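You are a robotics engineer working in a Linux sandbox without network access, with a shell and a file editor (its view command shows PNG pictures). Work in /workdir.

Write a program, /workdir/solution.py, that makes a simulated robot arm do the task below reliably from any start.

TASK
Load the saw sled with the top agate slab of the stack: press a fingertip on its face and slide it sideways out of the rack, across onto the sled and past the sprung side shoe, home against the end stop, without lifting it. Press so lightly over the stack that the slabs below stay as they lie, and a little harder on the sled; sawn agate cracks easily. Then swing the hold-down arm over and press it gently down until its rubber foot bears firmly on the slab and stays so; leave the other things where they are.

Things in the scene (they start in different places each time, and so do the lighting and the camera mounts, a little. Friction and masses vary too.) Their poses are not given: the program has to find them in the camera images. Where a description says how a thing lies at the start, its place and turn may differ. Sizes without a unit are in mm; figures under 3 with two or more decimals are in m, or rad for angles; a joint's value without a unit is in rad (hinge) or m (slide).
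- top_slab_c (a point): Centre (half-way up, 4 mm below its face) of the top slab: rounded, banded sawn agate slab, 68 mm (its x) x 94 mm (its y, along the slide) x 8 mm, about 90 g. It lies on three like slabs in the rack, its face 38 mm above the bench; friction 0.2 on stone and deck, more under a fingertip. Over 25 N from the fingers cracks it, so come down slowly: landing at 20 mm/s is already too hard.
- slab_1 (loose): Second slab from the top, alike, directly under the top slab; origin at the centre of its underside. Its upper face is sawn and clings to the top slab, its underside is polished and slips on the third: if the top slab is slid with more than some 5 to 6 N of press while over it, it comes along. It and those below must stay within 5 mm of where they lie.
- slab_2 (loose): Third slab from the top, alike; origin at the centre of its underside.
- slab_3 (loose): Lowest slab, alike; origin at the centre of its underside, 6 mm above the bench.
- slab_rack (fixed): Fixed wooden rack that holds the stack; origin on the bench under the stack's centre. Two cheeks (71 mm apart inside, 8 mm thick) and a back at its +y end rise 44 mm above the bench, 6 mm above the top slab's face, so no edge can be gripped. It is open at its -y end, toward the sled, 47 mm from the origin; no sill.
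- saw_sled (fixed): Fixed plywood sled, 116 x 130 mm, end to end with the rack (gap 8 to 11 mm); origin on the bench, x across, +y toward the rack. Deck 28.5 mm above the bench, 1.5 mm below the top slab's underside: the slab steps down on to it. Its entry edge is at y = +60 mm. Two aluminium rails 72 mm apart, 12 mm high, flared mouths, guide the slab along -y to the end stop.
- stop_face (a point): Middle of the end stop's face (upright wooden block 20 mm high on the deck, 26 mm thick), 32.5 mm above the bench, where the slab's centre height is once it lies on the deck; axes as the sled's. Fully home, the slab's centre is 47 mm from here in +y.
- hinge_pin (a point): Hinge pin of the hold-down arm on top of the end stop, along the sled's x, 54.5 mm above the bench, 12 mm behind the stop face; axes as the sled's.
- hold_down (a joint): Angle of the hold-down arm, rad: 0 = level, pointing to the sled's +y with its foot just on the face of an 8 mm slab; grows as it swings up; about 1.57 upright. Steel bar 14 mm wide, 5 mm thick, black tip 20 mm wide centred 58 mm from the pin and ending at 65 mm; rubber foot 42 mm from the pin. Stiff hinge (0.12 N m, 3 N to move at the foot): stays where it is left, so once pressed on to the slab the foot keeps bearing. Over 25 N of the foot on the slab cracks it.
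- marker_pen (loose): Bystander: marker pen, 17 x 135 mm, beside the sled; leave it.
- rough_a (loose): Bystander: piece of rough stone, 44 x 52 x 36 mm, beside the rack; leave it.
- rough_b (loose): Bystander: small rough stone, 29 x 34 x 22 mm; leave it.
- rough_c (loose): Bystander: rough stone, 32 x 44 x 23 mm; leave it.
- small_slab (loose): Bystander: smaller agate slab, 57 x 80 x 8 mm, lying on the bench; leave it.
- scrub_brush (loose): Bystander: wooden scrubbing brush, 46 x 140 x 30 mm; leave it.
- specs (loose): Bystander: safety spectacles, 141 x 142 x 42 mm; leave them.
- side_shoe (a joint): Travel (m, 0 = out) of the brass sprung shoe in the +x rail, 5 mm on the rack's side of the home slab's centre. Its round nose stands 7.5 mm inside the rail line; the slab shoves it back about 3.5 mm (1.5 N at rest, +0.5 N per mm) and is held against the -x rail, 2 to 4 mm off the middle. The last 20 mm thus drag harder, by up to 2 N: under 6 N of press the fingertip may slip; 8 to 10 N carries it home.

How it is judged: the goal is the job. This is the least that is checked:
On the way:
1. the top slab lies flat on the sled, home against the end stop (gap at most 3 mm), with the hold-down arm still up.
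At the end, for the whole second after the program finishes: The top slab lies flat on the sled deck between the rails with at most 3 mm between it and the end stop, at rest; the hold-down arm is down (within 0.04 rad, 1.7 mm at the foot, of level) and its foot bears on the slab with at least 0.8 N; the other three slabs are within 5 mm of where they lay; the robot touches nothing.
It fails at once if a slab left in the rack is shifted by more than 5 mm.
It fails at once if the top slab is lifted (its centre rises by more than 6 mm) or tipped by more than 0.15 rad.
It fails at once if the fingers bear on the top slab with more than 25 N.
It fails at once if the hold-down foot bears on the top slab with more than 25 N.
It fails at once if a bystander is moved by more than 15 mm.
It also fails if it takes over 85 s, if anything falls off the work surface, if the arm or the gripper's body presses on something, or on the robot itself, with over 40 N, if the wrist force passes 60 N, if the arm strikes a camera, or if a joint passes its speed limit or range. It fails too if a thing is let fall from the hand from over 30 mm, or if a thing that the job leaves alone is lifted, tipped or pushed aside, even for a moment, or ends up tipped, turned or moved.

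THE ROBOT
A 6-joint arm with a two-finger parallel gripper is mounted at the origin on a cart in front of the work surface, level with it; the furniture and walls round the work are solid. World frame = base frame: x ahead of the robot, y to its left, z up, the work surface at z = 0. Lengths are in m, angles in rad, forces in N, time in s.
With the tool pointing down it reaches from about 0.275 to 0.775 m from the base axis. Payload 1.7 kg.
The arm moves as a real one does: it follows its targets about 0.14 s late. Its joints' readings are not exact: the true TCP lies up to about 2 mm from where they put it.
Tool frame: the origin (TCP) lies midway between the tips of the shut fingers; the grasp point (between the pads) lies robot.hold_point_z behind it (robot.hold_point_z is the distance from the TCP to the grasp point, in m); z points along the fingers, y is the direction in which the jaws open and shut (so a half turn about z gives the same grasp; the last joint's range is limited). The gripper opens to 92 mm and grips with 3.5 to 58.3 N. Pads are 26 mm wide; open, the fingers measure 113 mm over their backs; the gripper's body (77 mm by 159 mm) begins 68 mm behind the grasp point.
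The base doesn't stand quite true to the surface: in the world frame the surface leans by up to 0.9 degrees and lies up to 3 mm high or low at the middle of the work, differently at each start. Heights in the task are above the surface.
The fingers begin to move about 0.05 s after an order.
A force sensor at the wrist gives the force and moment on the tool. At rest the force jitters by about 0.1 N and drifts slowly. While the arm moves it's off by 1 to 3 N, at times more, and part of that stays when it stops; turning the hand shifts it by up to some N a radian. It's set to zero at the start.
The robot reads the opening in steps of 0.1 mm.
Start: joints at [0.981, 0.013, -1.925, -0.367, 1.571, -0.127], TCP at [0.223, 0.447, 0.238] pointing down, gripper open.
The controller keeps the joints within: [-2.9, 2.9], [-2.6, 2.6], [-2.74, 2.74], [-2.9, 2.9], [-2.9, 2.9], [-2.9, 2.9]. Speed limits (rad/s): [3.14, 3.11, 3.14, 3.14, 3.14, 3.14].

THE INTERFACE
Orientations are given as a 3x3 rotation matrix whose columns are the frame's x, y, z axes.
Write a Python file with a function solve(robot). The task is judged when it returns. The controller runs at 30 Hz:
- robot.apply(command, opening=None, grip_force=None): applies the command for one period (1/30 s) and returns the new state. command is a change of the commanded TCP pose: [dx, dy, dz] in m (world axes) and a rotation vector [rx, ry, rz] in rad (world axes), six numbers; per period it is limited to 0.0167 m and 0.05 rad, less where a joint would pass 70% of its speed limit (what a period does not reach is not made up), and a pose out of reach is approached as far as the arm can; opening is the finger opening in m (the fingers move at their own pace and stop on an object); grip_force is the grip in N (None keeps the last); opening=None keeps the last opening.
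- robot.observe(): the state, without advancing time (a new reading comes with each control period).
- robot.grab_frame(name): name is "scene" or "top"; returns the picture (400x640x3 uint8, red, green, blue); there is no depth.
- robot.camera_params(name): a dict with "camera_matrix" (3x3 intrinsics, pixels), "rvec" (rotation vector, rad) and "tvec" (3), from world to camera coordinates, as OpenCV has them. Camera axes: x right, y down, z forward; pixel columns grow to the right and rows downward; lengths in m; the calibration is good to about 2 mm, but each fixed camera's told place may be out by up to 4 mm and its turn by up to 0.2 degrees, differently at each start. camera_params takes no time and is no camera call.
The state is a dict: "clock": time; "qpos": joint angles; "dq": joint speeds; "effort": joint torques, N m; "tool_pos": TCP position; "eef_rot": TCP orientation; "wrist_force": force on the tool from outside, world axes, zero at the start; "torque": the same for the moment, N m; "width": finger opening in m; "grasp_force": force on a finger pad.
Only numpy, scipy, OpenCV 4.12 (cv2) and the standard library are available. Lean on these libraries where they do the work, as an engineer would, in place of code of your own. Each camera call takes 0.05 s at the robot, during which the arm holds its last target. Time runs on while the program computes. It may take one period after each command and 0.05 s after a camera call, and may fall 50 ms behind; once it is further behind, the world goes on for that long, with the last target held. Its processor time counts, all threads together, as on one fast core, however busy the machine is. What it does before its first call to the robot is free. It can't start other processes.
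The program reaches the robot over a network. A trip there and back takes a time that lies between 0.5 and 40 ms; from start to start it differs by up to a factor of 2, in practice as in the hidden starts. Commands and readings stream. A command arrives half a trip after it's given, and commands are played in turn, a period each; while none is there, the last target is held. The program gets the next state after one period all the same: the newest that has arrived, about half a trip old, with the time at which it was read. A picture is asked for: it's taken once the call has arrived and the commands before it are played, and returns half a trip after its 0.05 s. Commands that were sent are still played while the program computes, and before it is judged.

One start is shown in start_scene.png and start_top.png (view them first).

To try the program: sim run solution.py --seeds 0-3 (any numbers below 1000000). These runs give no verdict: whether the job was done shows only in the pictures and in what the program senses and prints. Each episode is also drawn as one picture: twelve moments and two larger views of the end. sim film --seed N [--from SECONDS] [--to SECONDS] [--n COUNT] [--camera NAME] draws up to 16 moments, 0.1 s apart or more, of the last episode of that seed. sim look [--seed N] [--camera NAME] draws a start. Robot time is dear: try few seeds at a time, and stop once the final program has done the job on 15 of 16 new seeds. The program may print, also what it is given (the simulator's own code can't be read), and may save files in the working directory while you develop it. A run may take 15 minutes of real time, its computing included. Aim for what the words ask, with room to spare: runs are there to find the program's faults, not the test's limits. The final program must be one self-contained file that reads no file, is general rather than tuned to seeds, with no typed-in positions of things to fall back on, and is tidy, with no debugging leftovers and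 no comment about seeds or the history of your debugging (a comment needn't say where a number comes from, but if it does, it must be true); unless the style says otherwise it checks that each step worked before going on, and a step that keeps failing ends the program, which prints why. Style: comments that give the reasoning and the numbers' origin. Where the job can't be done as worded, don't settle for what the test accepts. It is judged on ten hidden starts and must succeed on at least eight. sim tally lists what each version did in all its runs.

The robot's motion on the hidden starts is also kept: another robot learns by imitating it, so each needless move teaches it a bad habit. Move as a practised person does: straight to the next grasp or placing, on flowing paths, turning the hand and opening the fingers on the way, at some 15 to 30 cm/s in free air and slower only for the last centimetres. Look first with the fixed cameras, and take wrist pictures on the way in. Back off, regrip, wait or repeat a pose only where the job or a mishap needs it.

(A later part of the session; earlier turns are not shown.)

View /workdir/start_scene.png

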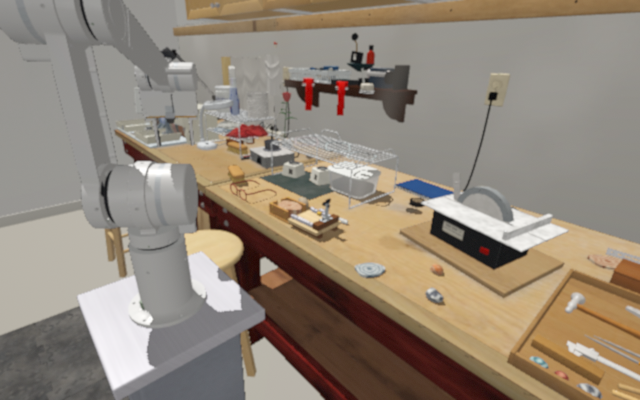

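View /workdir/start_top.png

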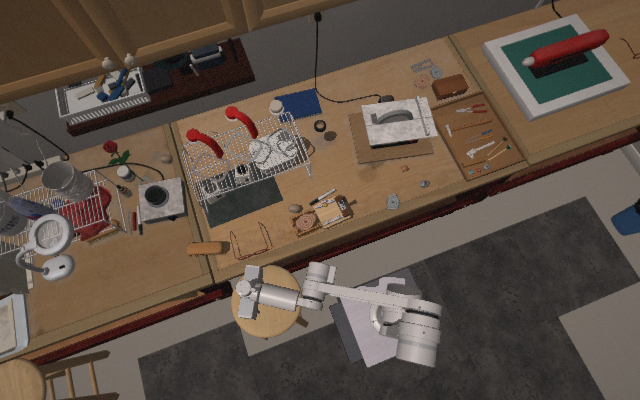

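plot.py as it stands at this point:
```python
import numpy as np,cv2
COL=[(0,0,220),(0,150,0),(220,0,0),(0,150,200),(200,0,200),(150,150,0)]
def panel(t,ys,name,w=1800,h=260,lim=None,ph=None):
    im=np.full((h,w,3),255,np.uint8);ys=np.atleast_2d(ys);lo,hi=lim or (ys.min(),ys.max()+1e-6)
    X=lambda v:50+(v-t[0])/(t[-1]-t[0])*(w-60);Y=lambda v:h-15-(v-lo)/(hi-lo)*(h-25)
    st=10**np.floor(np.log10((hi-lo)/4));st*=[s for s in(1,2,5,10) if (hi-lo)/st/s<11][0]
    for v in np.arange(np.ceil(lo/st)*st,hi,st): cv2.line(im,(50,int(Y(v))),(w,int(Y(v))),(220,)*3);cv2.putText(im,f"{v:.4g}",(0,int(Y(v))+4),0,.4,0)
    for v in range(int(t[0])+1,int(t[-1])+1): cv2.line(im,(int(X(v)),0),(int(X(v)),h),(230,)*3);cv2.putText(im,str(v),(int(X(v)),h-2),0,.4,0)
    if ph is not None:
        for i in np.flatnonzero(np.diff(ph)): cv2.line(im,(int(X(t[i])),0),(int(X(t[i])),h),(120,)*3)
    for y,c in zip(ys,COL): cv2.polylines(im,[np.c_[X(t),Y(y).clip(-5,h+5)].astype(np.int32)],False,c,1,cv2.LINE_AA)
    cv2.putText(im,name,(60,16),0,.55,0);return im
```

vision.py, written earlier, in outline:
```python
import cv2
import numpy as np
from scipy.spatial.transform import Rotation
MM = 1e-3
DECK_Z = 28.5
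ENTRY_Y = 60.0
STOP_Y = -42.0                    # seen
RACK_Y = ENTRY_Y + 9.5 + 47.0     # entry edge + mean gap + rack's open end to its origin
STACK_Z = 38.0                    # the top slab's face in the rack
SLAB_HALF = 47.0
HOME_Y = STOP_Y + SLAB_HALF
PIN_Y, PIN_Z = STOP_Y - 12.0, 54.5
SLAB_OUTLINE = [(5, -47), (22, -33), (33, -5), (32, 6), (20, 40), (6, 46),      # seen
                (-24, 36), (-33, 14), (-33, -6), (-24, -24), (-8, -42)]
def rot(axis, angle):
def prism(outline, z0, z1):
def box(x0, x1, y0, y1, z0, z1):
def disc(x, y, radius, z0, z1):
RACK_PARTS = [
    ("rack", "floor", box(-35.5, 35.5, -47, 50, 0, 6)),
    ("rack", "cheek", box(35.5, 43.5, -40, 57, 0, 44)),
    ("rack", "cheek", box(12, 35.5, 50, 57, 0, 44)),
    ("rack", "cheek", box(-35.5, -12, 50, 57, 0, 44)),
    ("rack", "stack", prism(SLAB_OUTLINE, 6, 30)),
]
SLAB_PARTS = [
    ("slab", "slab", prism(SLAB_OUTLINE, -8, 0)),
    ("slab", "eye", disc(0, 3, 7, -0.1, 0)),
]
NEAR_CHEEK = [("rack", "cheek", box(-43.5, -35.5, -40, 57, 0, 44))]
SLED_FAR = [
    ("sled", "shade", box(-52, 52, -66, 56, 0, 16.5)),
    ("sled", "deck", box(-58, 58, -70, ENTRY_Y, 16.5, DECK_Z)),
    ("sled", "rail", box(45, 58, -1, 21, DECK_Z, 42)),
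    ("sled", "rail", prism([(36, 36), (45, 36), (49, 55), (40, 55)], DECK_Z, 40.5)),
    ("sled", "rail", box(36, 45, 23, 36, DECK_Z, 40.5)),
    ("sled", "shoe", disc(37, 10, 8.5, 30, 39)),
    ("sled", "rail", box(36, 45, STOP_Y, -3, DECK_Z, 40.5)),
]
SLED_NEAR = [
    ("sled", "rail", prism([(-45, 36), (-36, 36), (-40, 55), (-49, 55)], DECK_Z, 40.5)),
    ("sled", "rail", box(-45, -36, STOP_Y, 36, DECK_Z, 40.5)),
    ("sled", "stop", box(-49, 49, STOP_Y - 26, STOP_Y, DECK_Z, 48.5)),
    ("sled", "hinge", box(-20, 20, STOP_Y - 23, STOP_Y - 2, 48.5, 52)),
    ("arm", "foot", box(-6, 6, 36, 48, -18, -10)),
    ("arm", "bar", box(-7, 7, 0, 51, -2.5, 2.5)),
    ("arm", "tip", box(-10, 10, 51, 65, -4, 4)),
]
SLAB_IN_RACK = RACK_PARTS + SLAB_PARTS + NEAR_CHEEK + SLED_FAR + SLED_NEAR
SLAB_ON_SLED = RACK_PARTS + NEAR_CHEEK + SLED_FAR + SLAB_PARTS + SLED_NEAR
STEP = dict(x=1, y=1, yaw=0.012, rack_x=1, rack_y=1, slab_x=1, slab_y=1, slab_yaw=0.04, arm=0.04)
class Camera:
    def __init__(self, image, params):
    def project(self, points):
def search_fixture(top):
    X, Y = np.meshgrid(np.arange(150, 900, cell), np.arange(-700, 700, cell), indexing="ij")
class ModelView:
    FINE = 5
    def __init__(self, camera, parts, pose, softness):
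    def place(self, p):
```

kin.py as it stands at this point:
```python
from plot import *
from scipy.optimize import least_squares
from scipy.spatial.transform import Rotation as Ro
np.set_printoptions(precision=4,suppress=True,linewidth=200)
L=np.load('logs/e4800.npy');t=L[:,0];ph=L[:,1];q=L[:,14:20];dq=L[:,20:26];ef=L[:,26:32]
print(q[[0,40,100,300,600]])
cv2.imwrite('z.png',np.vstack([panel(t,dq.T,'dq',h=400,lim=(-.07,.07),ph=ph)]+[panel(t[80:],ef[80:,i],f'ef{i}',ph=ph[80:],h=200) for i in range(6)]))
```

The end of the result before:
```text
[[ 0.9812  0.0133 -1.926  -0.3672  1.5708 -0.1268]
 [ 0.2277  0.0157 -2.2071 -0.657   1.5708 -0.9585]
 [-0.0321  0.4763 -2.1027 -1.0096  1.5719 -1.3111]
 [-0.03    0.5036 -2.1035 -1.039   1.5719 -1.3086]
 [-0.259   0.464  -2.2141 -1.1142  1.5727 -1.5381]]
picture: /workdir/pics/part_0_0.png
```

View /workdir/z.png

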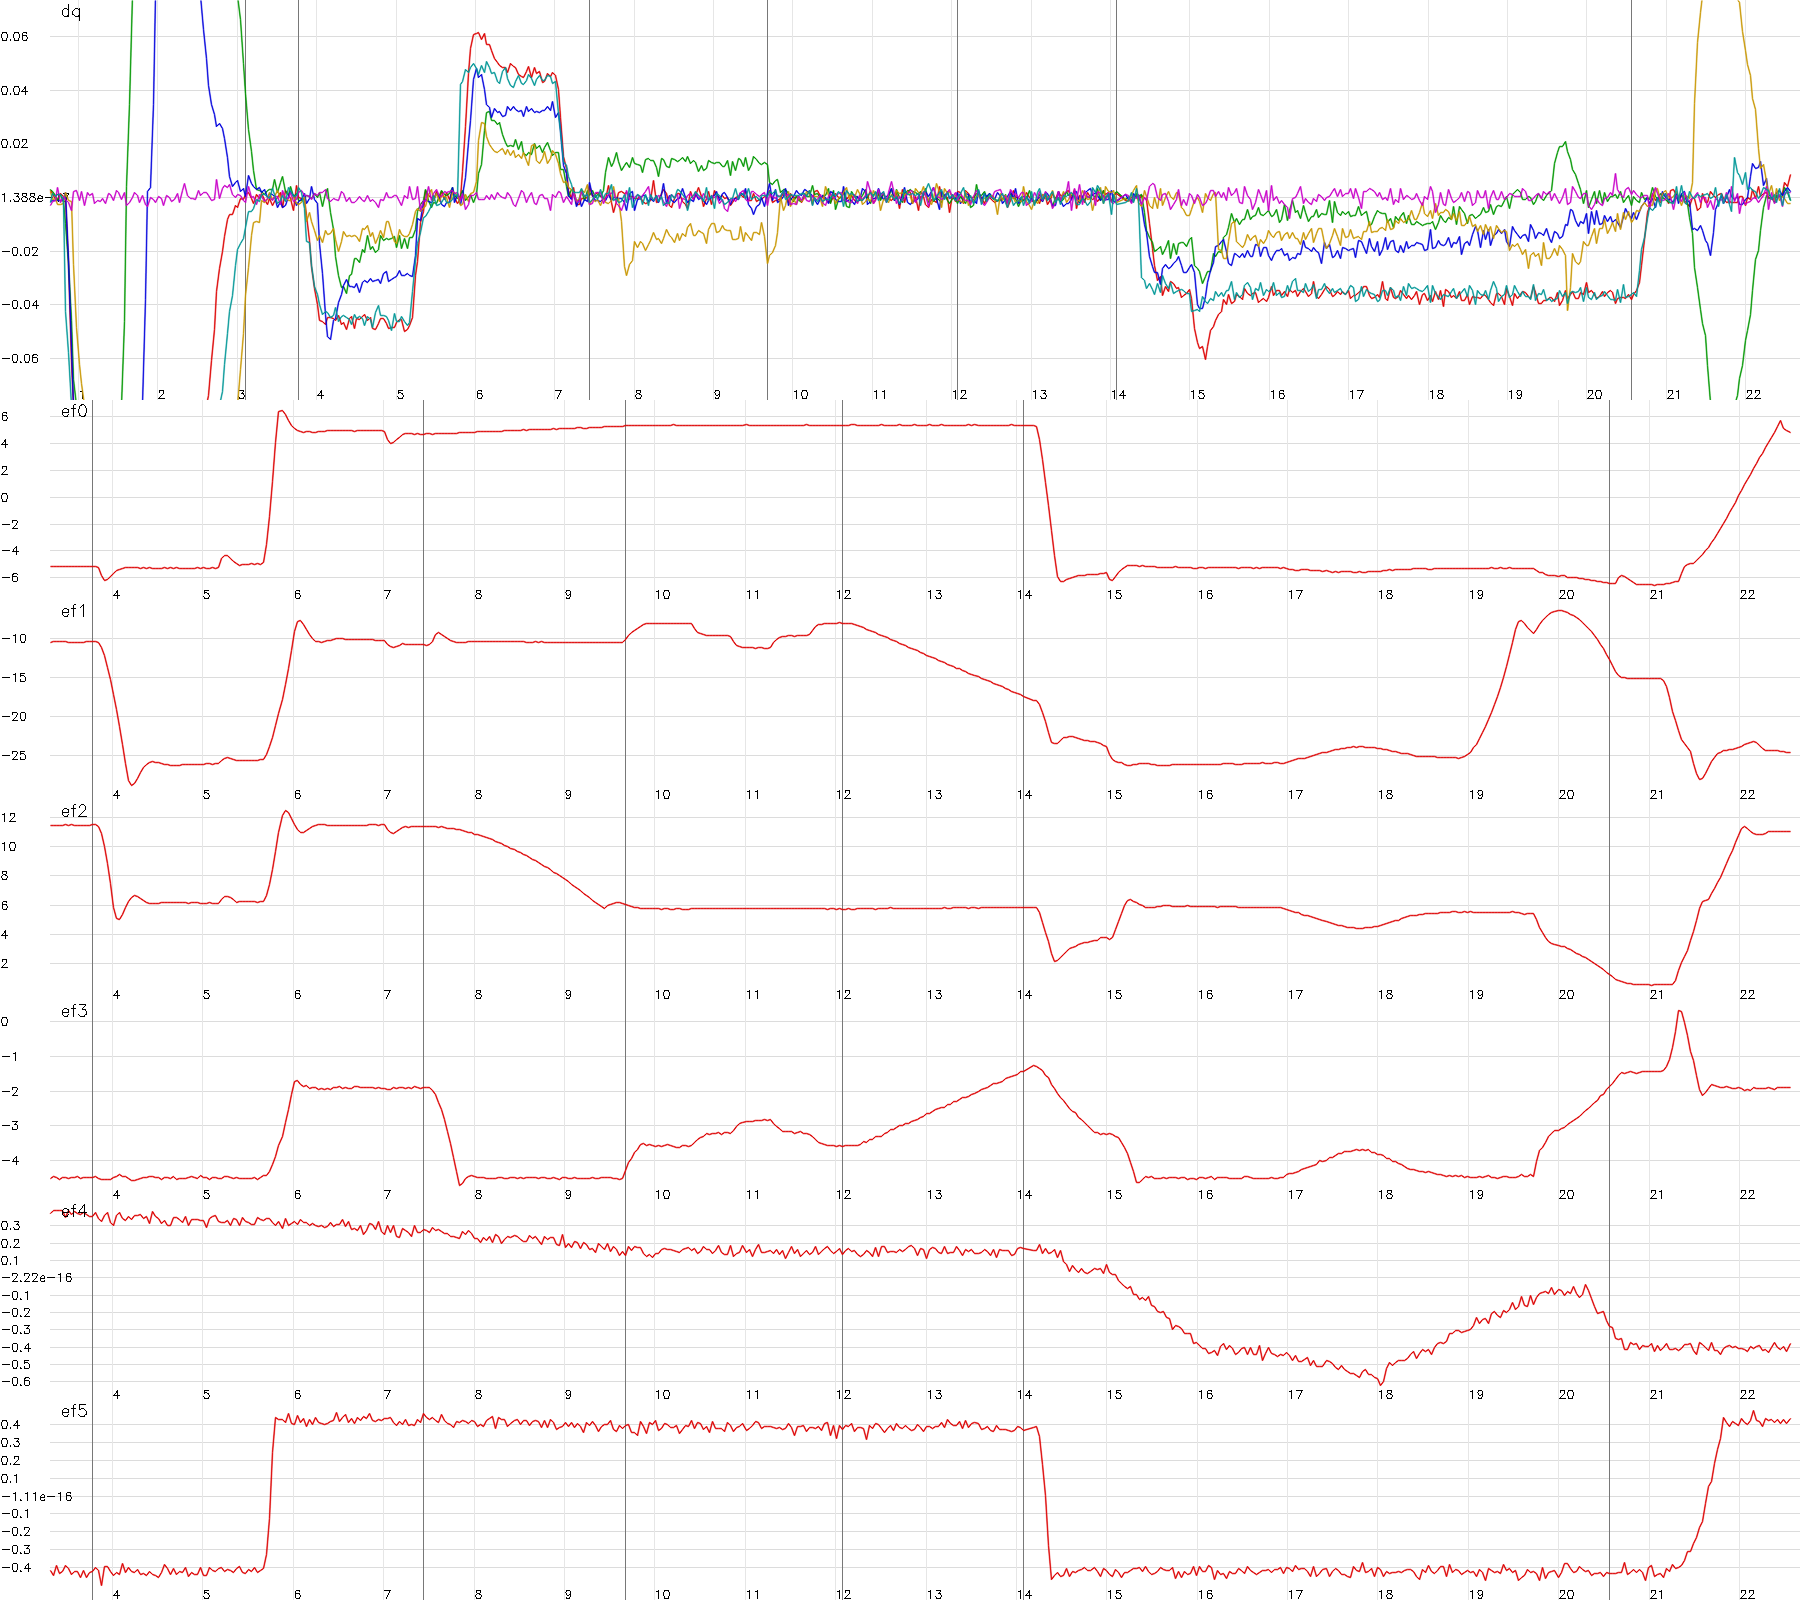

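```bash
cd /workdir; cat > kin.py <<'E'
from plot import *
from vision import rot
from scipy.optimize import least_squares
from scipy.spatial.transform import Rotation as Ro
np.set_printoptions(precision=4,suppress=True,linewidth=200)
L=np.load('logs/e4800.npy');t=L[:,0];ph=L[:,1];q=L[:,14:20];dq=L[:,20:26];ef=L[:,26:32]
o=np.array([4.80093846e+02,-6.11233706e+01,4.19940056e-01]);R=rot('z',(-0.28749376817139033-0.2967608520834331)/2)
P=L[:,5:8]@R.T+o;C=L[:,2:5]@R.T+o
c,s=np.cos(q[:,0]),np.sin(q[:,0]);r=c*P[:,0]+s*P[:,1];w=-s*P[:,0]+c*P[:,1]
print(w[::60])
a2=q[:,1];a3=a2-q[:,2];a4=a3+q[:,3]
print(a4[::60])
for nm,(a3,a4) in dict(a=(a2-q[:,2],a2-q[:,2]+q[:,3])).items():
    Z=P[:,2]+1j*r
    A=np.c_[np.ones(len(r)),np.exp(1j*a2),np.exp(1j*a3),np.exp(1j*a4)]
    x=np.linalg.lstsq(A,Z,rcond=None)[0];print(x,abs(x),np.angle(x),np.std(A@x-Z), x[3]*np.exp(1j*a4[100]))
print(np.linalg.lstsq(np.c_[np.ones(len(w)),q[:,4]-np.pi/2],w,rcond=None))
E
python3 kin.py
```

```text
[63.2327 63.236  63.5034 63.4972 63.4905 63.4937 63.4934 63.5641 63.5062 63.4759 63.6718]
[1.5721 1.5698 1.5706 1.5701 1.5698 1.5681 1.5682 1.5704 1.5704 1.5711 1.5638]
[259.5808  -0.0062j 315.6102  +0.j     313.5198  +0.0004j 199.3465+224.0107j] [259.5808 315.6102 313.5198 299.8664] [-0.      0.      0.      0.8436] 5.977454731619022e-05 (-223.7380296727097+199.65251637984372j)
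(array([ 63.24  , 224.0098]), array([0.]), np.int32(2), array([25.6125,  0.0103]))
```

```bash
cd /workdir; cat >> kin.py <<'E'
def fk(q):
    a2=q[1];a3=a2-q[2];a4=a3+q[3]
    Z=259.58+315.61*np.exp(1j*a2)+313.52*np.exp(1j*a3)+(199.35+224.01j)*np.exp(1j*a4)
    h=(Z.imag+63.24j)*np.exp(1j*q[0]);return np.array([h.real,h.imag,Z.real,a4*200])
QC=np.array([least_squares(lambda x:fk(x)-np.r_[c,np.pi/2*200],qq[:4]).x for c,qq in zip(C,q)])
print(np.diff(t).round(3)[::30])
from scipy.signal import lfilter
m=np.arange(len(t))>95
for j in range(4):
    A=np.c_[np.array([np.roll(QC[:,j],k)-q[:,j] for k in range(0,9)]).T,np.gradient(q[:,j])*30,np.ones(len(t)),q[:,1]-.5,q[:,2]+2.1]
    x=np.linalg.lstsq(A[m],ef[m,j],rcond=None)[0];print(j,x.round(1),x[:9].sum(),np.std((A@x-ef[:,j])[m]))
E=np.array([np.interp(t-.14,t,QC[:,j]) for j in range(4)]).T-q[:,:4]
cv2.imwrite('z.png',np.vstack([panel(t,E.T*1e3,'err',h=500,lim=(-8,8),ph=ph)]))
E
python3 kin.py | tail -6
```

View /workdir/z.png

```text
(array([ 63.24  , 224.0098]), array([0.]), np.int32(2), array([25.6125,  0.0103]))
[0.033 0.033 0.033 0.033 0.033 0.033 0.033 0.033 0.033 0.033 0.033 0.033 0.033 0.033 0.033 0.033 0.033 0.033 0.033 0.033 0.033 0.033]
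0 [-344.2 1437.3 -529.5   95.3   64.6  140.1   34.3  982.6 -904.8    9.5    4.1   57.5   38.1] 975.6733580415817 2.2322369059901566
1 [    8.  -1218.6  1327.8   166.9  -179.9    21.6   839.9  2169.7 -1391.2   159.7   -14.8   149.1    -0.4] 1744.2517643011186 5.07842309044537
2 [-1260.6  1127.1   552.9   204.2   141.9    84.9   173.5  1054.9 -1347.4   -15.      7.1  -111.8    60.1] 731.5693786299885 0.9186586769761161
3 [   5.5   -9.1   79.1    3.4  140.9   14.   346.9  584.8 -621.2   -0.5   -3.5  -23.8    6.8] 544.3276225502825 0.5409096935008781
```

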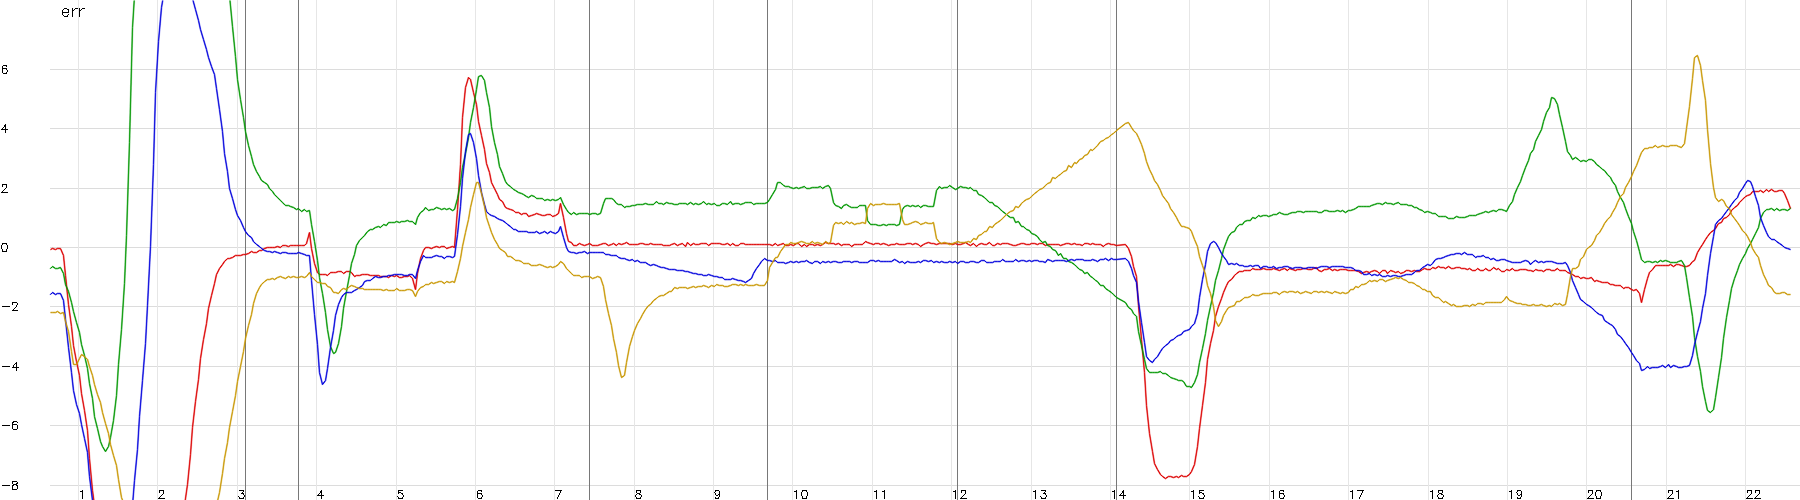

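```bash
cd /workdir; cat >> kin.py <<'E'
print('----')
F=np.linalg.norm(L[:,8:11]-[-1.2,-.2,0],axis=1)
def model(x,j,thr):
    d,tau,off=x
    tt=np.arange(t[0],t[-1],1/300);c=np.interp(tt-d,t,QC[:,j]);a=np.exp(-1/300/abs(tau));c=lfilter([1-a],[1,-a],c-c[0])+c[0]
    qq=np.interp(tt,t,q[:,j]);e=c-qq+off*1e-3
    g=np.interp(tt,t,F)<thr
    S=lambda v:np.interp(t,tt,v)
    A=np.c_[S(e),S(np.cumsum(e*g)/300),S(np.gradient(c)*300),np.gradient(q[:,j])*30,np.ones(len(t)),np.sin(a2),np.sin(a3)]
    hp=lambda v:(v-lfilter([.1],[1,-.9],v,axis=0))[110:]
    A=hp(A[:,[0,1,2,3,5,6]]);b=hp(ef[:,j]);k=np.linalg.lstsq(A,b,rcond=None)[0]
    return A@k-b,k
rs=[]
for j in range(4):
  for thr in(1,2,3,4,5,5.5):
    r=least_squares(lambda x:model(x,j,thr)[0],[.08,.03,0],x_scale=[.01,.01,1],diff_step=1e-2,loss='soft_l1',f_scale=.1)
    print(j,thr,r.x,model(r.x,j,thr)[1].round(1),np.std(r.fun).round(3))
print(np.c_[t,L[:,[4,7,10]],F][265:282]);print(np.c_[t,L[:,[4,7,10]],F,E*1e3][404:445])
E
python3 kin.py | sed -n '/----/,$p'
```

```text
----
0 1 [ 0.0811  0.089  -0.0565] [1239.6 6067.4  107.6  -86.3   81.2   96.3] 0.433
0 2 [ 0.0813  0.0878 -0.0841] [1385.6 6647.1  105.8  -94.4   71.7   74.7] 0.334
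0 3 [ 0.0823  0.0857 -0.0897] [1480.  6852.1  107.8 -102.2   55.8   53.2] 0.255
0 4 [ 0.0824  0.0852 -0.0885] [1527.9 6852.4  110.5 -107.6   48.1   44.6] 0.201
0 5 [ 0.0812 -0.0825 -0.0467] [1593.4 6168.4  116.5 -119.3   -1.4    2.2] 0.109
0 5.5 [ 0.0803  0.0823 -0.0109] [1547.3 5348.3  120.4 -119.5  -11.8    6.7] 0.202
1 1 [ 0.0632  0.1244 -1.2684] [2365.4 9601.4  122.9 -114.   297.3   -7. ] 0.587
1 2 [ 0.0637  0.1215 -1.2567] [2448.2 9764.   128.  -129.3  264.6    5.4] 0.441
1 3 [ 0.0675  0.116  -1.2514] [2496.3 9758.8  137.6 -140.3  240.1   13. ] 0.328
1 4 [ 0.0726  0.1056 -1.2524] [2507.7 9461.   137.5 -144.5  191.6   34.3] 0.271
1 5 [ 0.0751  0.0792 -1.2541] [2437.1 9071.1  114.  -153.4  -41.7   27.2] 0.203
1 5.5 [ 0.0745  0.0708 -1.2573] [2389.1 8624.6  101.5 -152.8 -117.9   18.2] 0.305
2 1 [0.0763 0.0962 0.2267] [1120.5 4599.3   61.1  -54.    42.3   63.2] 0.114
2 2 [0.0769 0.0971 0.2253] [1134.7 4586.8   63.6  -55.7   51.3   75.6] 0.083
2 3 [0.077  0.0952 0.2255] [1146.8 4603.5   62.1  -56.    42.8   66.6] 0.072
2 4 [0.0777 0.0918 0.2277] [1154.  4605.1   60.6  -56.3   29.1   53. ] 0.066
2 5 [0.0797 0.0833 0.2289] [1181.  4713.7   55.7  -57.8   -4.5   14. ] 0.053
2 5.5 [0.0799 0.0792 0.2309] [1189.8 4705.    52.3  -58.4  -25.7   -8.6] 0.066
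3 1 [0.1543 0.     1.121 ] [ 551.6 2309.5   13.3  -12.2  -19.   -25.9] 0.104
3 2 [0.0687 0.0774 1.1634] [ 576.7 2198.3    1.4  -11.8  -23.7  -41.7] 0.088
3 3 [  0.0748   0.0749 -80.1739] [568.7  -3.8   4.8  -1.9  -6.8  45. ] 0.218
3 4 [  0.0689   0.0753 -70.9556] [570.5  -4.6   1.6  -1.8  -5.6  46.8] 0.216
3 5 [  0.0659   0.0756 -77.5042] [571.6  -4.3   0.1  -1.9  -5.2  47.4] 0.215
3 5.5 [  0.0659   0.0756 -62.09  ] [572.1  -5.4   0.1  -1.9  -5.1  47.7] 0.215
[[ 9.475  41.8667 43.3208  0.3788  0.4205]
 [ 9.5083 41.7333 43.078   0.04    0.1039]
 [ 9.5417 41.6    42.9227 -0.2294  0.2987]
 [ 9.575  41.4667 42.7481  0.0231  0.2467]
 [ 9.6083 41.3333 42.5737  0.5205  0.6946]
 [ 9.6417 41.2    42.3827  0.2528  0.6204]
 [ 9.675  41.0667 42.3338  2.6564  2.6965]
 [ 9.7083 41.0667 42.3451  2.1882  2.2509]
 [ 9.7417 41.0667 42.3455  3.6113  3.7042]
 [ 9.775  41.0667 42.3086  4.3764  4.4459]
 [ 9.8083 41.0667 42.3258  5.1088  5.1968]
 [ 9.8417 41.0667 42.3363  5.8614  5.9392]
 [ 9.875  41.0667 42.3139  5.9817  6.0697]
 [ 9.9083 41.0667 42.3379  5.8214  5.9171]
 [ 9.9417 41.0667 42.3215  5.7905  5.8641]
 [ 9.975  41.0667 42.3109  5.8461  5.9429]
 [10.0083 41.0667 42.2994  5.9301  6.0264]]
[[14.1917 42.3209 42.3012  5.8231  5.8997  0.0997 -1.8605 -0.3564  4.1733]
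 [14.225  42.3631 42.3051  5.7923  5.8601 -0.0246 -2.0108 -0.4755  4.2161]
 [14.2583 42.4048 42.3094  5.7813  5.8605 -0.3137 -2.1028 -0.7061  4.0582]
 [14.2917 42.4464 42.3094  5.7511  5.8172 -0.6354 -2.2322 -0.9472  3.9551]
 [14.325  42.4875 42.3165  5.8053  5.8461 -0.9768 -2.3286 -1.1678  3.84  ]
 [14.3583 42.5294 42.3049  6.2374  6.3351 -1.9589 -2.8161 -1.8125  3.7003]
 [14.3917 42.5777 42.3083  7.8904  8.0081 -3.0868 -3.3034 -2.5241  3.4725]
 [14.425  42.6509 42.2958  8.0668  8.1815 -4.2036 -3.7665 -3.2037  3.1628]
 [14.4583 42.7268 42.2889  7.6081  7.7412 -5.3374 -4.0886 -3.6657  2.9131]
 [14.4917 42.7957 42.2685  8.4193  8.5539 -6.2805 -4.207  -3.8105  2.6406]
 [14.525  42.8768 42.2882  8.5198  8.656  -6.8724 -4.2133 -3.8574  2.4322]
 [14.5583 42.9594 42.2864  8.1173  8.2245 -7.2705 -4.2198 -3.7598  2.2703]
 [14.5917 43.036  42.3003  7.8983  8.0438 -7.4681 -4.2249 -3.6742  2.1247]
 [14.625  43.1093 42.2938  7.6331  7.6969 -7.6353 -4.1785 -3.5104  1.9129]
 [14.6583 43.1786 42.2691  7.3632  7.4359 -7.7015 -4.2411 -3.4074  1.7362]
 [14.6917 43.2439 42.2881  7.1893  7.3046 -7.7655 -4.2576 -3.3096  1.6313]
 [14.725  43.3066 42.2889  7.166   7.2196 -7.7172 -4.3091 -3.2433  1.4932]
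 [14.7583 43.3689 42.2573  7.0485  7.156  -7.7281 -4.3695 -3.1347  1.3092]
 [14.7917 43.4295 42.277   7.0052  7.109  -7.7368 -4.4086 -3.1113  1.1932]
 [14.825  43.4894 42.2446  6.735   6.8591 -7.7093 -4.4456 -2.9866  1.0137]
 [14.8583 43.5452 42.2631  6.023   6.0839 -7.7494 -4.4737 -2.9708  0.8855]
 [14.8917 43.5904 42.2736  5.8045  5.8441 -7.6944 -4.4824 -2.927   0.7214]
 [14.925  43.6323 42.282   5.2911  5.3605 -7.7053 -4.5165 -2.8416  0.6943]
 [14.9583 43.6665 42.2437  5.462   5.5718 -7.7217 -4.6654 -2.7917  0.6654]
 [14.9917 43.7032 42.2769  4.6341  4.7998 -7.6426 -4.6687 -2.7507  0.6249]
 [15.025  43.7276 42.2547  4.2619  4.4147 -7.5602 -4.7171 -2.6697  0.5403]
 [15.0583 43.7463 42.2927  4.2203  4.4116 -7.3243 -4.5391 -2.5482  0.2787]
 [15.0917 43.7644 42.3017  2.7199  2.9377 -6.7125 -4.2658 -2.2246  0.0255]
 [15.125  43.7601 42.2837  1.9742  2.0994 -6.0861 -3.8685 -1.6901 -0.3018]
 [15.1583 43.7445 42.2754  0.9897  1.2761 -5.3195 -3.3991 -1.0885 -0.5959]
 [15.1917 43.7142 42.3138  0.7059  1.0513 -4.5488 -2.8842 -0.577  -0.8964]
 [15.225  43.6796 42.3158  0.0969  0.4453 -3.7806 -2.4588 -0.1362 -1.2702]
 [15.2583 43.6359 42.4043 -0.2442  0.2666 -3.2483 -1.9784  0.1374 -1.5565]
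 [15.2917 43.587  42.512  -0.2424  0.5164 -2.7997 -1.526   0.2013 -1.9827]
 [15.325  43.5382 42.6121 -0.4328  0.6232 -2.32   -1.1002  0.1755 -2.469 ]
 [15.3583 43.4865 42.7612 -0.3853  0.5493 -1.9921 -0.7745  0.0072 -2.6775]
 [15.3917 43.4356 43.0339  0.2265  0.6482 -1.7264 -0.3781 -0.2119 -2.4918]
 [15.425  43.3938 43.2233  0.1916  0.5647 -1.5064 -0.0634 -0.3198 -2.2899]
 [15.4583 43.3515 43.3723  0.3595  0.7736 -1.272   0.1889 -0.4217 -2.1165]
 [15.4917 43.3117 43.4781  0.3142  0.4382 -1.1454  0.3629 -0.5564 -2.0086]
 [15.525  43.2713 43.4918 -0.0826  0.2735 -1.0715  0.4971 -0.5402 -1.9929]]
```

```bash
cd /workdir; cat > toy.py <<'E'
import numpy as np,itertools,sys
from plot import *
Kp=np.array([1600,2440,1180,570.]);Kd=np.array([120,150,57,12.]);Fc=np.array([5.2,8,2.7,1.3]);M=np.array([2,2.3,.8,.15])
def fk(q):
    a2=q[:,1];a3=a2-q[:,2];a4=a3+q[:,3]
    l1=315.61*np.exp(1j*a2);l2=313.52*np.exp(1j*a3);l3=(199.35+224.01j)*np.exp(1j*a4);Z=259.58+l1+l2+l3
    e=np.exp(1j*q[:,0]);h=(Z.imag+63.24j)*e
    J=np.zeros((len(q),4,4));J[:,0,0]=-h.imag;J[:,1,0]=h.real
    for k,d in((1,1j*(l1+l2+l3)),(2,-1j*(l2+l3)),(3,1j*l3)):
        J[:,0,k]=d.imag*e.real;J[:,1,k]=d.imag*e.imag;J[:,2,k]=d.real
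    J[:,3]=[0,1,-1,1]
    return np.c_[h.real,h.imag,Z.real,a4],J
def ik(p,q):
    for _ in range(3): x,J=fk(q);q=q+np.linalg.solve(J,(p-x)[...,None])[...,0]
    return q
def run(tilt=.15,roll=.0025,v=20,vl=3,kp=.1,ki=.15,F0=2.8,n=96,ramp=.6,plot=False,rl=.03,thr=.9,back=.17,ff=1,fmax=2.5):
    g=np.random.default_rng(0);yaw=g.uniform(-.32,.32,n);x0=g.uniform(450,540,n);y0=g.uniform(30,170,n);d=np.c_[np.sin(yaw),-np.cos(yaw)]
    lean=g.uniform(-.015,.015,n);fr=Fc*g.uniform(.8,1.2,(n,4));lat=g.integers(0,2,n)
    zc=38+g.uniform(3,5,n);p=np.c_[x0,y0,zc,np.full(n,np.pi/2-tilt)]
    q=np.tile([0,.5,-2.1,-1.],(n,1));q=ik(p,ik(p,q));qc=q.copy();qf=q.copy();dq=q*0;I=fr*[-1,1,1,-1];buf=[q.copy()]*3
    s=np.zeros(n);ph=np.zeros(n);N=np.zeros(n);vel=np.zeros(n);ei=np.zeros(n);fm=N.copy();pit=p[:,3].copy();H=[];over=np.zeros(n);under=np.zeros(n);sa0=0;bias=g.normal(0,.25,n);Np=N;slope=N*0;ep=N*0;Fmax=N*0;Fmax2=N*0
    for k in range(int(30*(4+112/v))):
        f=np.where(lat,Np,N)+g.normal(0,.28,n)+bias;Np=N
        new=(ph==0)&(f-bias>thr+.3);ph[new]=1;zc[new]+=vl*back
        Fd=F0+(9-F0)*np.clip((s-88)/10,0,1)
        fm=fm+.6*(f-fm);e=np.clip(fm-Fd,-3.5,6)
        vel=np.where((ph==1)&(s<114),np.minimum(vel+v/30/ramp,v),0);s0=s;s=s+vel/30
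        step=lambda s:-1.5*np.clip((s-30)/65,0,1)
        zc=np.where(ph==0,zc-vl/30,zc+ki*e/30+kp*(e-np.where(new,e,ep))+ff*(step(s)-step(s0)));ep=e
        pit=pit-np.maximum(roll*vel,rl*(s<114))/30
        qc=ik(np.c_[x0+d[:,0]*s,y0+d[:,1]*s,zc,pit],qc);buf=buf[1:]+[qc]
        for i in range(33):
            dt=1/990;tg=buf[0] if i<13 else buf[1];vf=(tg-qf)/.08;qf=qf+vf*dt
            if i%3==0: x,J=fk(q);J=J[:,:3]/1e3;qa=q.copy()
            xx=x[:,:3]+np.einsum('nij,nj->ni',J,q-qa)*1e3;vv=np.einsum('nij,nj->ni',J,dq)
            sa=(xx[:,0]-x0)*d[:,0]+(xx[:,1]-y0)*d[:,1];zs=38+lean*sa-1.5*np.clip((sa-32)/8,0,1)*np.clip(.3+(sa-32)/200,0,1)-.55*np.clip((sa-80)/2,0,1)
            pen=zs-xx[:,2];N=np.where(pen>0,np.maximum(pen*100-vv[:,2]*300,0),0)
            Fv=np.c_[-d*(.2*N*np.tanh(np.sum(vv[:,:2]*d,1)*1e3))[:,None],N]
            er=qf-q;I=I+Kp*er*dt/.25*(N<5)[:,None]
            tau=Kp*er+I+Kd*(vf-dq)+np.einsum('nij,ni->nj',J,Fv)
            w=dq+tau/M*dt;dq=np.sign(w)*np.maximum(abs(w)-fr/M*dt,0);q=q+dq*dt
        ds=sa-sa0;sa0=sa;over+=ds*(N>5)*(sa<78);under+=ds*(N<.6)*(ph>0);H.append(np.c_[N,sa]);Fmax=np.maximum(Fmax,N*(sa<78));Fmax2=np.maximum(Fmax2,N)
    H=np.array(H)
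    if plot:
        t=np.arange(len(H))/30;cv2.imwrite('z.png',np.vstack([panel(t,H[:,i:i+6,0].T,'N',lim=(0,12)) for i in range(0,30,6)]))
    pc=lambda a:np.percentile(a,[50,90,100]).round(1)
    return f"over {pc(over)} under {pc(under)} Fmax {pc(Fmax)} {pc(Fmax2)}"
def go(k): return k,run(**k)
if __name__=="__main__":
    from multiprocessing import Pool
    ks=[dict(tilt=0,roll=0,rl=0,v=v,kp=kp,ki=ki) for v in(10,20) for kp,ki in((.1,.15),(.2,.3))]+[dict(tilt=.2,v=v,kp=kp,ki=ki) for v in(12,20) for kp,ki in((.05,.1),(.1,.1),(.1,.2),(.15,.2),(.2,.3))]
    for k,r in Pool(4).map(go,ks): print(k,r)
E
time OMP_NUM_THREADS=1 python3 toy.py
```

```text
{'tilt': 0, 'roll': 0, 'rl': 0, 'v': 10, 'kp': 0.1, 'ki': 0.15} over [ 4.9 25.3 49.4] under [11.3 34.1 59.1] Fmax [ 6.1  8.6 13.3] [ 8.3  9.7 13.3]
{'tilt': 0, 'roll': 0, 'rl': 0, 'v': 10, 'kp': 0.2, 'ki': 0.3} over [ 1.  22.7 34.7] under [ 7.  28.2 49.5] Fmax [ 6.  11.1 15.6] [ 9.3 12.4 15.6]
{'tilt': 0, 'roll': 0, 'rl': 0, 'v': 20, 'kp': 0.1, 'ki': 0.15} over [12.5 33.2 77. ] under [16.7 52.6 84. ] Fmax [5.9 7.8 9.1] [ 7.9  8.7 10.4]
{'tilt': 0, 'roll': 0, 'rl': 0, 'v': 20, 'kp': 0.2, 'ki': 0.3} over [ 1.4 17.9 24.2] under [ 9.3 25.4 54.8] Fmax [ 5.9  8.8 15.9] [ 8.7 11.7 15.9]
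{'tilt': 0.2, 'v': 12, 'kp': 0.05, 'ki': 0.1} over [11.2 30.3 60.7] under [ 0.8 33.8 50.6] Fmax [5.3 7.2 8.6] [7.5 8.6 9.7]
{'tilt': 0.2, 'v': 12, 'kp': 0.1, 'ki': 0.1} over [ 2.8 19.7 55.6] under [ 0.  17.  35.2] Fmax [5.1 6.8 8.3] [7.5 8.6 9.7]
{'tilt': 0.2, 'v': 12, 'kp': 0.1, 'ki': 0.2} over [ 0.  13.7 28.5] under [ 0. 10. 17.] Fmax [4.6 6.  6.9] [8.4 9.1 9.4]
{'tilt': 0.2, 'v': 12, 'kp': 0.15, 'ki': 0.2} over [ 0.  10.  26.9] under [0.  5.  8.4] Fmax [4.4 5.7 6.7] [8.3 9.  9.4]
{'tilt': 0.2, 'v': 12, 'kp': 0.2, 'ki': 0.3} over [0.  0.  8.6] under [0.  0.4 3.6] Fmax [4.1 4.9 5.5] [8.7 9.3 9.6]
{'tilt': 0.2, 'v': 20, 'kp': 0.05, 'ki': 0.1} over [10.6 39.  60.5] under [ 0.  45.1 81. ] Fmax [ 5.3  7.9 10.1] [ 7.7  9.3 10.8]
{'tilt': 0.2, 'v': 20, 'kp': 0.1, 'ki': 0.1} over [ 3.7 26.7 55.9] under [ 0.  26.1 78.3] Fmax [5.2 7.4 9.2] [ 7.7  9.4 10.8]
{'tilt': 0.2, 'v': 20, 'kp': 0.1, 'ki': 0.2} over [ 1.  18.8 55.1] under [ 0.   8.1 39.4] Fmax [5.  6.7 7.9] [ 8.3  9.  10.1]
{'tilt': 0.2, 'v': 20, 'kp': 0.15, 'ki': 0.2} over [ 0.  15.5 51.9] under [ 0.   2.7 17.3] Fmax [4.8 6.4 7.5] [ 8.2  9.  10.2]
{'tilt': 0.2, 'v': 20, 'kp': 0.2, 'ki': 0.3} over [ 0.   7.8 25.6] under [0.  1.3 4.6] Fmax [4.4 5.6 6.7] [ 8.6  9.2 10. ]

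real	0m7.914s
user	0m27.591s
sys	0m0.145s
```

```bash
cd /workdir; python3 -c "
from toy import *
print(run(tilt=.2,v=20,kp=.2,ki=.3,plot=True))
from multiprocessing import Pool
ks=[dict(tilt=t,roll=r,rl=r*12,v=v,kp=kp,ki=ki,F0=2.4) for t,r in((0,0),(.2,.0025)) for v in(15,) for kp,ki in((.2,.5),(.3,.3),(.3,.6),(.4,.4),(.4,.8),(.5,.5))]
for k,r in Pool(4).map(go,ks): print(k,r)
"
```

View /workdir/z.png

```text
over [ 0.   7.8 25.6] under [0.  1.3 4.6] Fmax [4.4 5.6 6.7] [ 8.6  9.2 10. ]
{'tilt': 0, 'roll': 0, 'rl': 0, 'v': 15, 'kp': 0.2, 'ki': 0.5, 'F0': 2.4} over [ 1.2 18.8 26.9] under [ 9.3 36.  56.1] Fmax [ 5.9 10.3 14.7] [ 9.4 12.7 14.7]
{'tilt': 0, 'roll': 0, 'rl': 0, 'v': 15, 'kp': 0.3, 'ki': 0.3, 'F0': 2.4} over [ 0.9 15.6 27.6] under [ 9.8 32.5 50.1] Fmax [ 5.6 10.4 13.6] [ 9.5 11.9 13.6]
{'tilt': 0, 'roll': 0, 'rl': 0, 'v': 15, 'kp': 0.3, 'ki': 0.6, 'F0': 2.4} over [ 1.6 13.  25.7] under [ 9.7 31.9 45.2] Fmax [ 6.1 10.4 13.6] [10.8 12.9 14.6]
{'tilt': 0, 'roll': 0, 'rl': 0, 'v': 15, 'kp': 0.4, 'ki': 0.4, 'F0': 2.4} over [ 1.8 12.2 21.9] under [12.3 31.6 44.6] Fmax [ 6.3  9.8 11.4] [10.9 12.  13.3]
{'tilt': 0, 'roll': 0, 'rl': 0, 'v': 15, 'kp': 0.4, 'ki': 0.8, 'F0': 2.4} over [ 5.2 12.9 16.1] under [17.  34.4 45.6] Fmax [ 7.1  9.5 11.9] [11.5 12.8 13.9]
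{'tilt': 0, 'roll': 0, 'rl': 0, 'v': 15, 'kp': 0.5, 'ki': 0.5, 'F0': 2.4} over [ 5.  12.4 20.7] under [22.9 36.3 45.4] Fmax [ 7.1  9.2 10.4] [11.5 13.  15.8]
{'tilt': 0.2, 'roll': 0.0025, 'rl': 0.03, 'v': 15, 'kp': 0.2, 'ki': 0.5, 'F0': 2.4} over [0. 0. 0.] under [0.1 2.  7.5] Fmax [3.6 4.6 4.9] [ 9.1  9.6 14.3]
{'tilt': 0.2, 'roll': 0.0025, 'rl': 0.03, 'v': 15, 'kp': 0.3, 'ki': 0.3, 'F0': 2.4} over [0.  0.5 3.9] under [0.1 1.5 5.8] Fmax [3.8 5.1 6.5] [ 8.6  9.3 14.1]
{'tilt': 0.2, 'roll': 0.0025, 'rl': 0.03, 'v': 15, 'kp': 0.3, 'ki': 0.6, 'F0': 2.4} over [0.  0.  3.4] under [0.1 2.4 6.7] Fmax [3.6 4.9 6.8] [ 9.2 11.5 15.9]
{'tilt': 0.2, 'roll': 0.0025, 'rl': 0.03, 'v': 15, 'kp': 0.4, 'ki': 0.4, 'F0': 2.4} over [ 0.   4.8 13.2] under [ 0.2 14.1 23.2] Fmax [4.  7.2 8.6] [ 8.9 13.1 15.4]
{'tilt': 0.2, 'roll': 0.0025, 'rl': 0.03, 'v': 15, 'kp': 0.4, 'ki': 0.8, 'F0': 2.4} over [ 0.   5.9 16.2] under [ 0.5 16.8 28.6] Fmax [3.9 7.5 8.4] [ 9.4 14.  15. ]
{'tilt': 0.2, 'roll': 0.0025, 'rl': 0.03, 'v': 15, 'kp': 0.5, 'ki': 0.5, 'F0': 2.4} over [ 2.7 12.  19.1] under [ 7.5 36.7 41.6] Fmax [6.3 8.1 9.6] [11.9 13.5 14.4]
```

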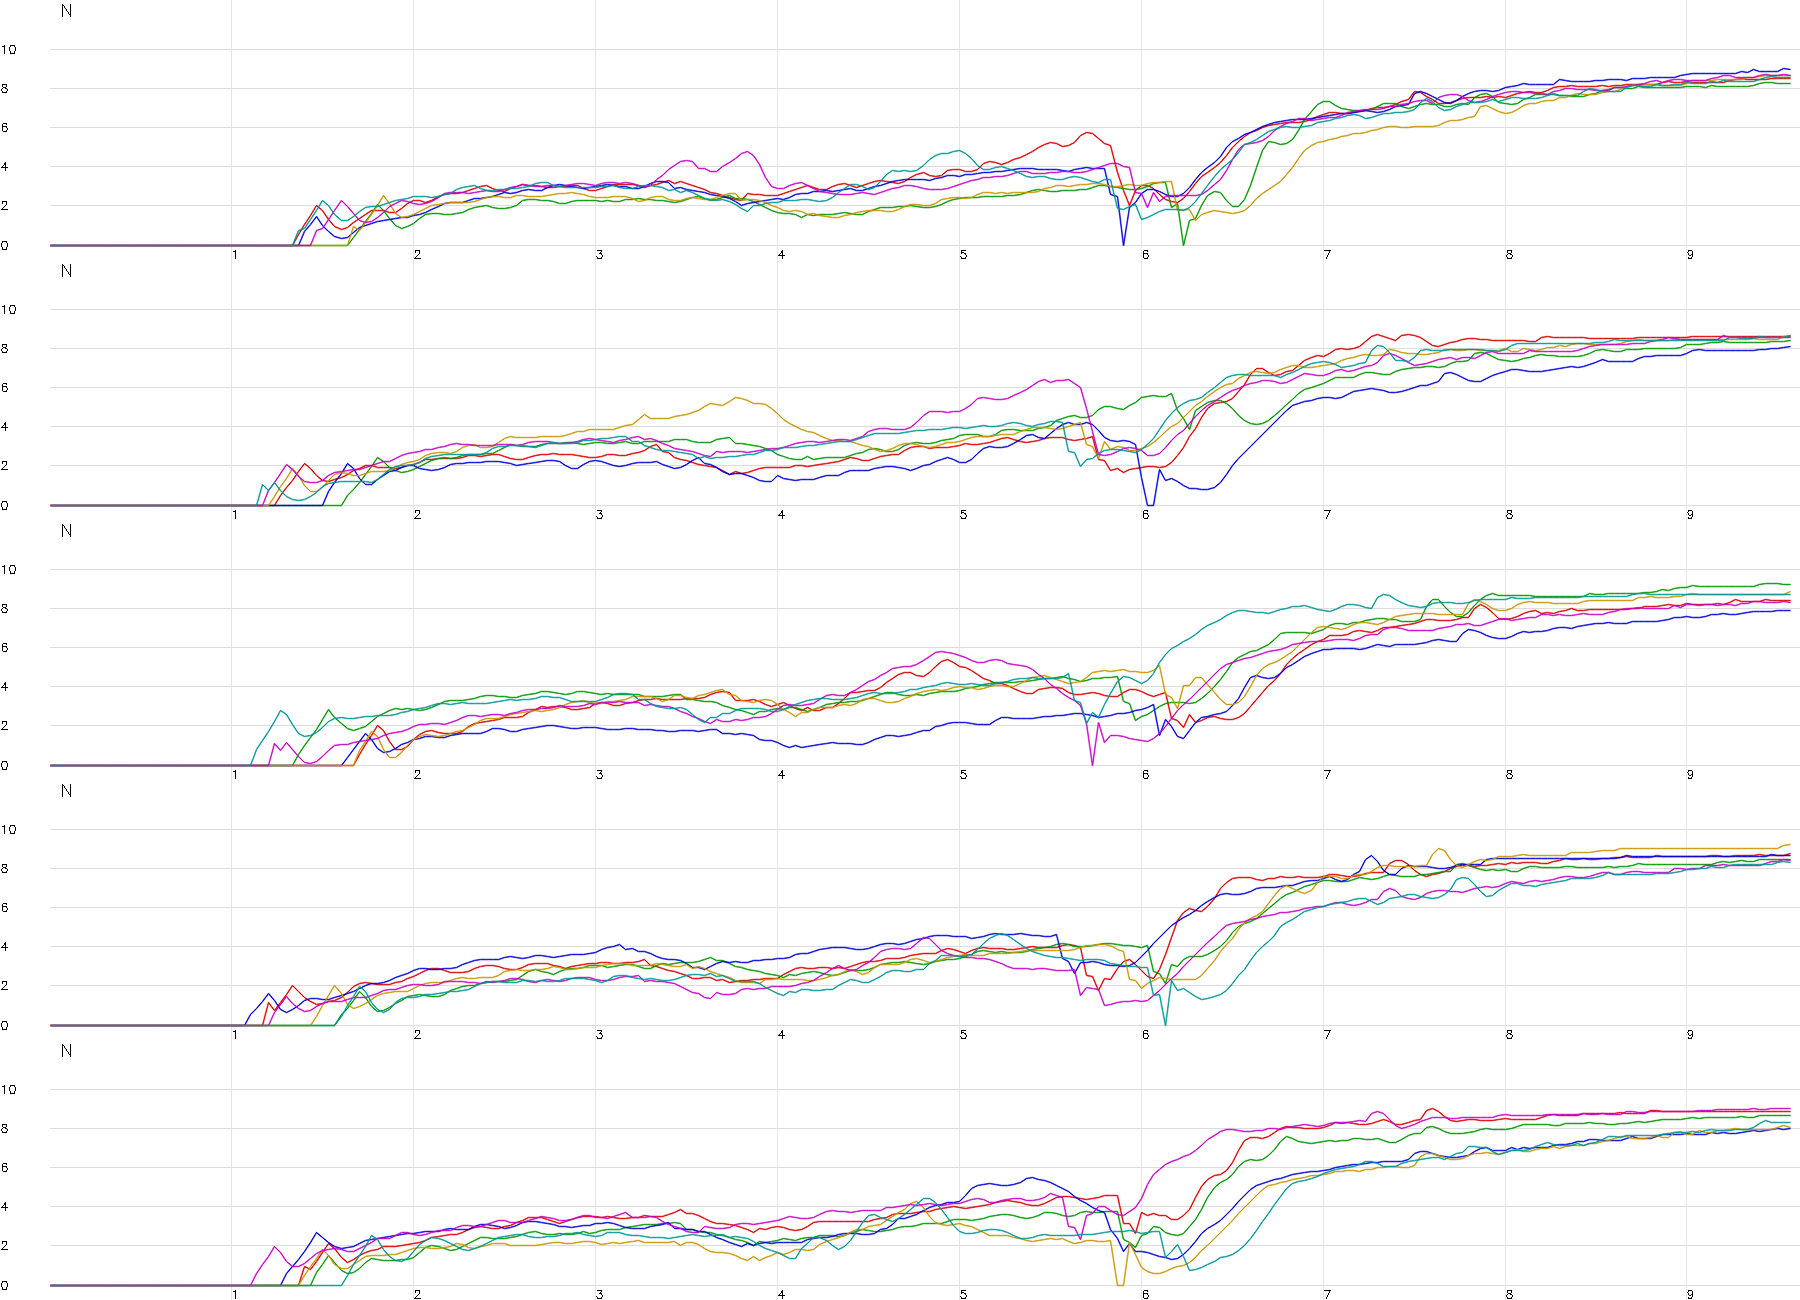

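```bash
cd /workdir; python3 - <<'E'
s=open('toy.py').read()
s=s.replace("ff=1,fmax=2.5","ff=1,ra=.003,gate=1,rb=.003")
s=s.replace("vel=np.where((ph==1)&(s<114),np.minimum(vel+v/30/ramp,v),0)","vt=v*(np.clip(1-gate*(abs(fm-Fd)-1)/1.2,.15,1));vel=np.where((ph==1)&(s<114),np.minimum(vel+v/30/ramp,vt),0)")
s=s.replace("pit=pit-np.maximum(roll*vel,rl*(s<114))/30","px=np.c_[x0,y0]+d*s[:,None];dr=np.sum(px*d,1)/np.linalg.norm(px,axis=1);pit=pit-(np.maximum(-ra*dr,rb*dr)*vel+rl*(s<114))/30")
s=s.replace("step=lambda s:-1.5*np.clip((s-30)/65,0,1)","step=lambda s:-1.5*np.clip((s-33)/np.maximum(s,1),0,1)")
s=s.replace("zs=38+lean*sa-1.5*np.clip((sa-32)/8,0,1)*np.clip(.3+(sa-32)/200,0,1)-.55*np.clip((sa-80)/2,0,1)","zs=38+lean*sa-1.5*np.clip((sa-s1)/np.maximum(sa,1),0,1)-.55*np.clip((sa-90)/2,0,1)")
s=s.replace("lean=g.uniform(-.015,.015,n)","s1=g.uniform(25,42,n);lean=g.uniform(-.015,.015,n)+.007")
s=s.replace("(s-88)/10","(s-80)/14").replace("4+112/v","6+112/v").replace('{pc(Fmax2)}"','{pc(Fmax2)} tilt {np.percentile(np.pi/2-pit,[50,100]).round(2)} s {s.min():.0f}"')
open('toy.py','w').write(s)
E
python3 -c "
from toy import *
from multiprocessing import Pool
b=dict(tilt=.15,rl=.012,ra=.003,rb=.003,v=16,kp=.2,ki=.5,F0=2.5)
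ks=[{}]+[{k:v} for k,vs in dict(tilt=(.05,.1,.25),rl=(.005,.008,.018),ra=(.0015,.002,.004),rb=(.002,.004),v=(12,22),kp=(.15,.25),ki=(.35,.7),gate=(0,),ff=(0,),vl=(5,),back=(.1,.25)).items() for v in vs]
for k,(_,r) in zip(ks,Pool(4).map(go,[{**b,**k} for k in ks])): print(k,r)
"
```

```text
{} over [0. 0. 0.] under [0.  0.  0.4] Fmax [3.4 4.  4.7] [10.5 14.6 16.9] tilt [0.32 0.44] s 114
{'tilt': 0.05} over [0.  0.2 3.5] under [0.2 2.3 3. ] Fmax [3.5 5.  6.8] [10.2 13.1 15.7] tilt [0.22 0.37] s 114
{'tilt': 0.1} over [0.  0.  0.5] under [0.  0.4 3. ] Fmax [3.3 4.  5.1] [10.6 13.8 16.4] tilt [0.27 0.39] s 114
{'tilt': 0.25} over [0. 0. 0.] under [0.  0.  0.3] Fmax [3.5 4.1 4.7] [ 9.7 15.5 16.8] tilt [0.42 0.54] s 114
{'rl': 0.005} over [1.6 2.7 3.7] under [2.5 3.7 8.8] Fmax [5.9 7.8 8.9] [ 9.5 13.3 16.3] tilt [0.25 0.38] s 114
{'rl': 0.008} over [0.  0.  1.1] under [0.3 2.  2.8] Fmax [3.6 4.5 5.2] [10.1 14.  16.8] tilt [0.28 0.4 ] s 114
{'rl': 0.018} over [0.  0.  0.8] under [0.  0.1 1.8] Fmax [3.3 4.  5.1] [10.6 15.5 16.6] tilt [0.38 0.5 ] s 114
{'ra': 0.0015} over [0. 0. 0.] under [0.  0.  0.4] Fmax [3.4 4.  4.7] [10.5 14.1 16.2] tilt [0.3  0.41] s 114
{'ra': 0.002} over [0. 0. 0.] under [0.  0.  0.4] Fmax [3.4 4.  4.7] [10.6 14.2 16.4] tilt [0.31 0.41] s 114
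{'ra': 0.004} over [0. 0. 0.] under [0.  0.1 0.4] Fmax [3.4 4.  4.7] [10.6 15.2 17. ] tilt [0.33 0.49] s 114
{'rb': 0.002} over [0. 0. 0.] under [0.  0.  0.3] Fmax [3.4 4.1 4.6] [10.5 14.6 16.9] tilt [0.31 0.44] s 114
{'rb': 0.004} over [0. 0. 0.] under [0.  0.  1.1] Fmax [3.3 4.  4.5] [10.8 14.6 16.9] tilt [0.32 0.45] s 114
{'v': 12} over [0. 0. 0.] under [0.  0.  0.2] Fmax [3.3 3.8 4.3] [10.5 15.1 16.8] tilt [0.34 0.46] s 114
{'v': 22} over [0. 0. 0.] under [0.  0.  0.4] Fmax [3.6 4.2 4.8] [10.2 14.2 16.6] tilt [0.3  0.41] s 114
{'kp': 0.15} over [0. 0. 0.] under [0. 0. 1.] Fmax [3.4 4.1 4.7] [10.6 14.8 17.6] tilt [0.32 0.44] s 114
{'kp': 0.25} over [0. 0. 0.] under [0.  0.3 1. ] Fmax [3.4 4.1 5. ] [10.6 14.7 17.2] tilt [0.32 0.44] s 114
{'ki': 0.35} over [0. 0. 0.] under [0.  0.1 2.5] Fmax [3.6 4.2 4.9] [ 9.9 14.4 16.7] tilt [0.32 0.44] s 111
{'ki': 0.7} over [0. 0. 0.] under [0.  0.  0.3] Fmax [3.3 3.9 4.5] [11.3 14.7 17.2] tilt [0.31 0.43] s 114
{'gate': 0} over [0.  0.  5.7] under [0.  0.  0.5] Fmax [3.4 4.1 5.4] [ 9.4 13.7 16.7] tilt [0.31 0.42] s 114
{'ff': 0} over [0. 0. 0.] under [0.  0.  0.4] Fmax [3.2 3.8 4.3] [10.6 14.8 16.8] tilt [0.32 0.44] s 114
{'vl': 5} over [0.  0.4 0.7] under [1.7 2.3 3.5] Fmax [4.7 5.3 7.2] [10.3 14.7 17. ] tilt [0.32 0.44] s 114
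{'back': 0.1} over [0. 0. 0.] under [0.  0.  0.4] Fmax [3.4 4.  4.6] [10.5 14.8 16.6] tilt [0.32 0.44] s 114
{'back': 0.25} over [0. 0. 0.] under [1.5 2.3 3.2] Fmax [3.5 4.2 4.7] [10.4 14.8 16.9] tilt [0.32 0.44] s 114
```

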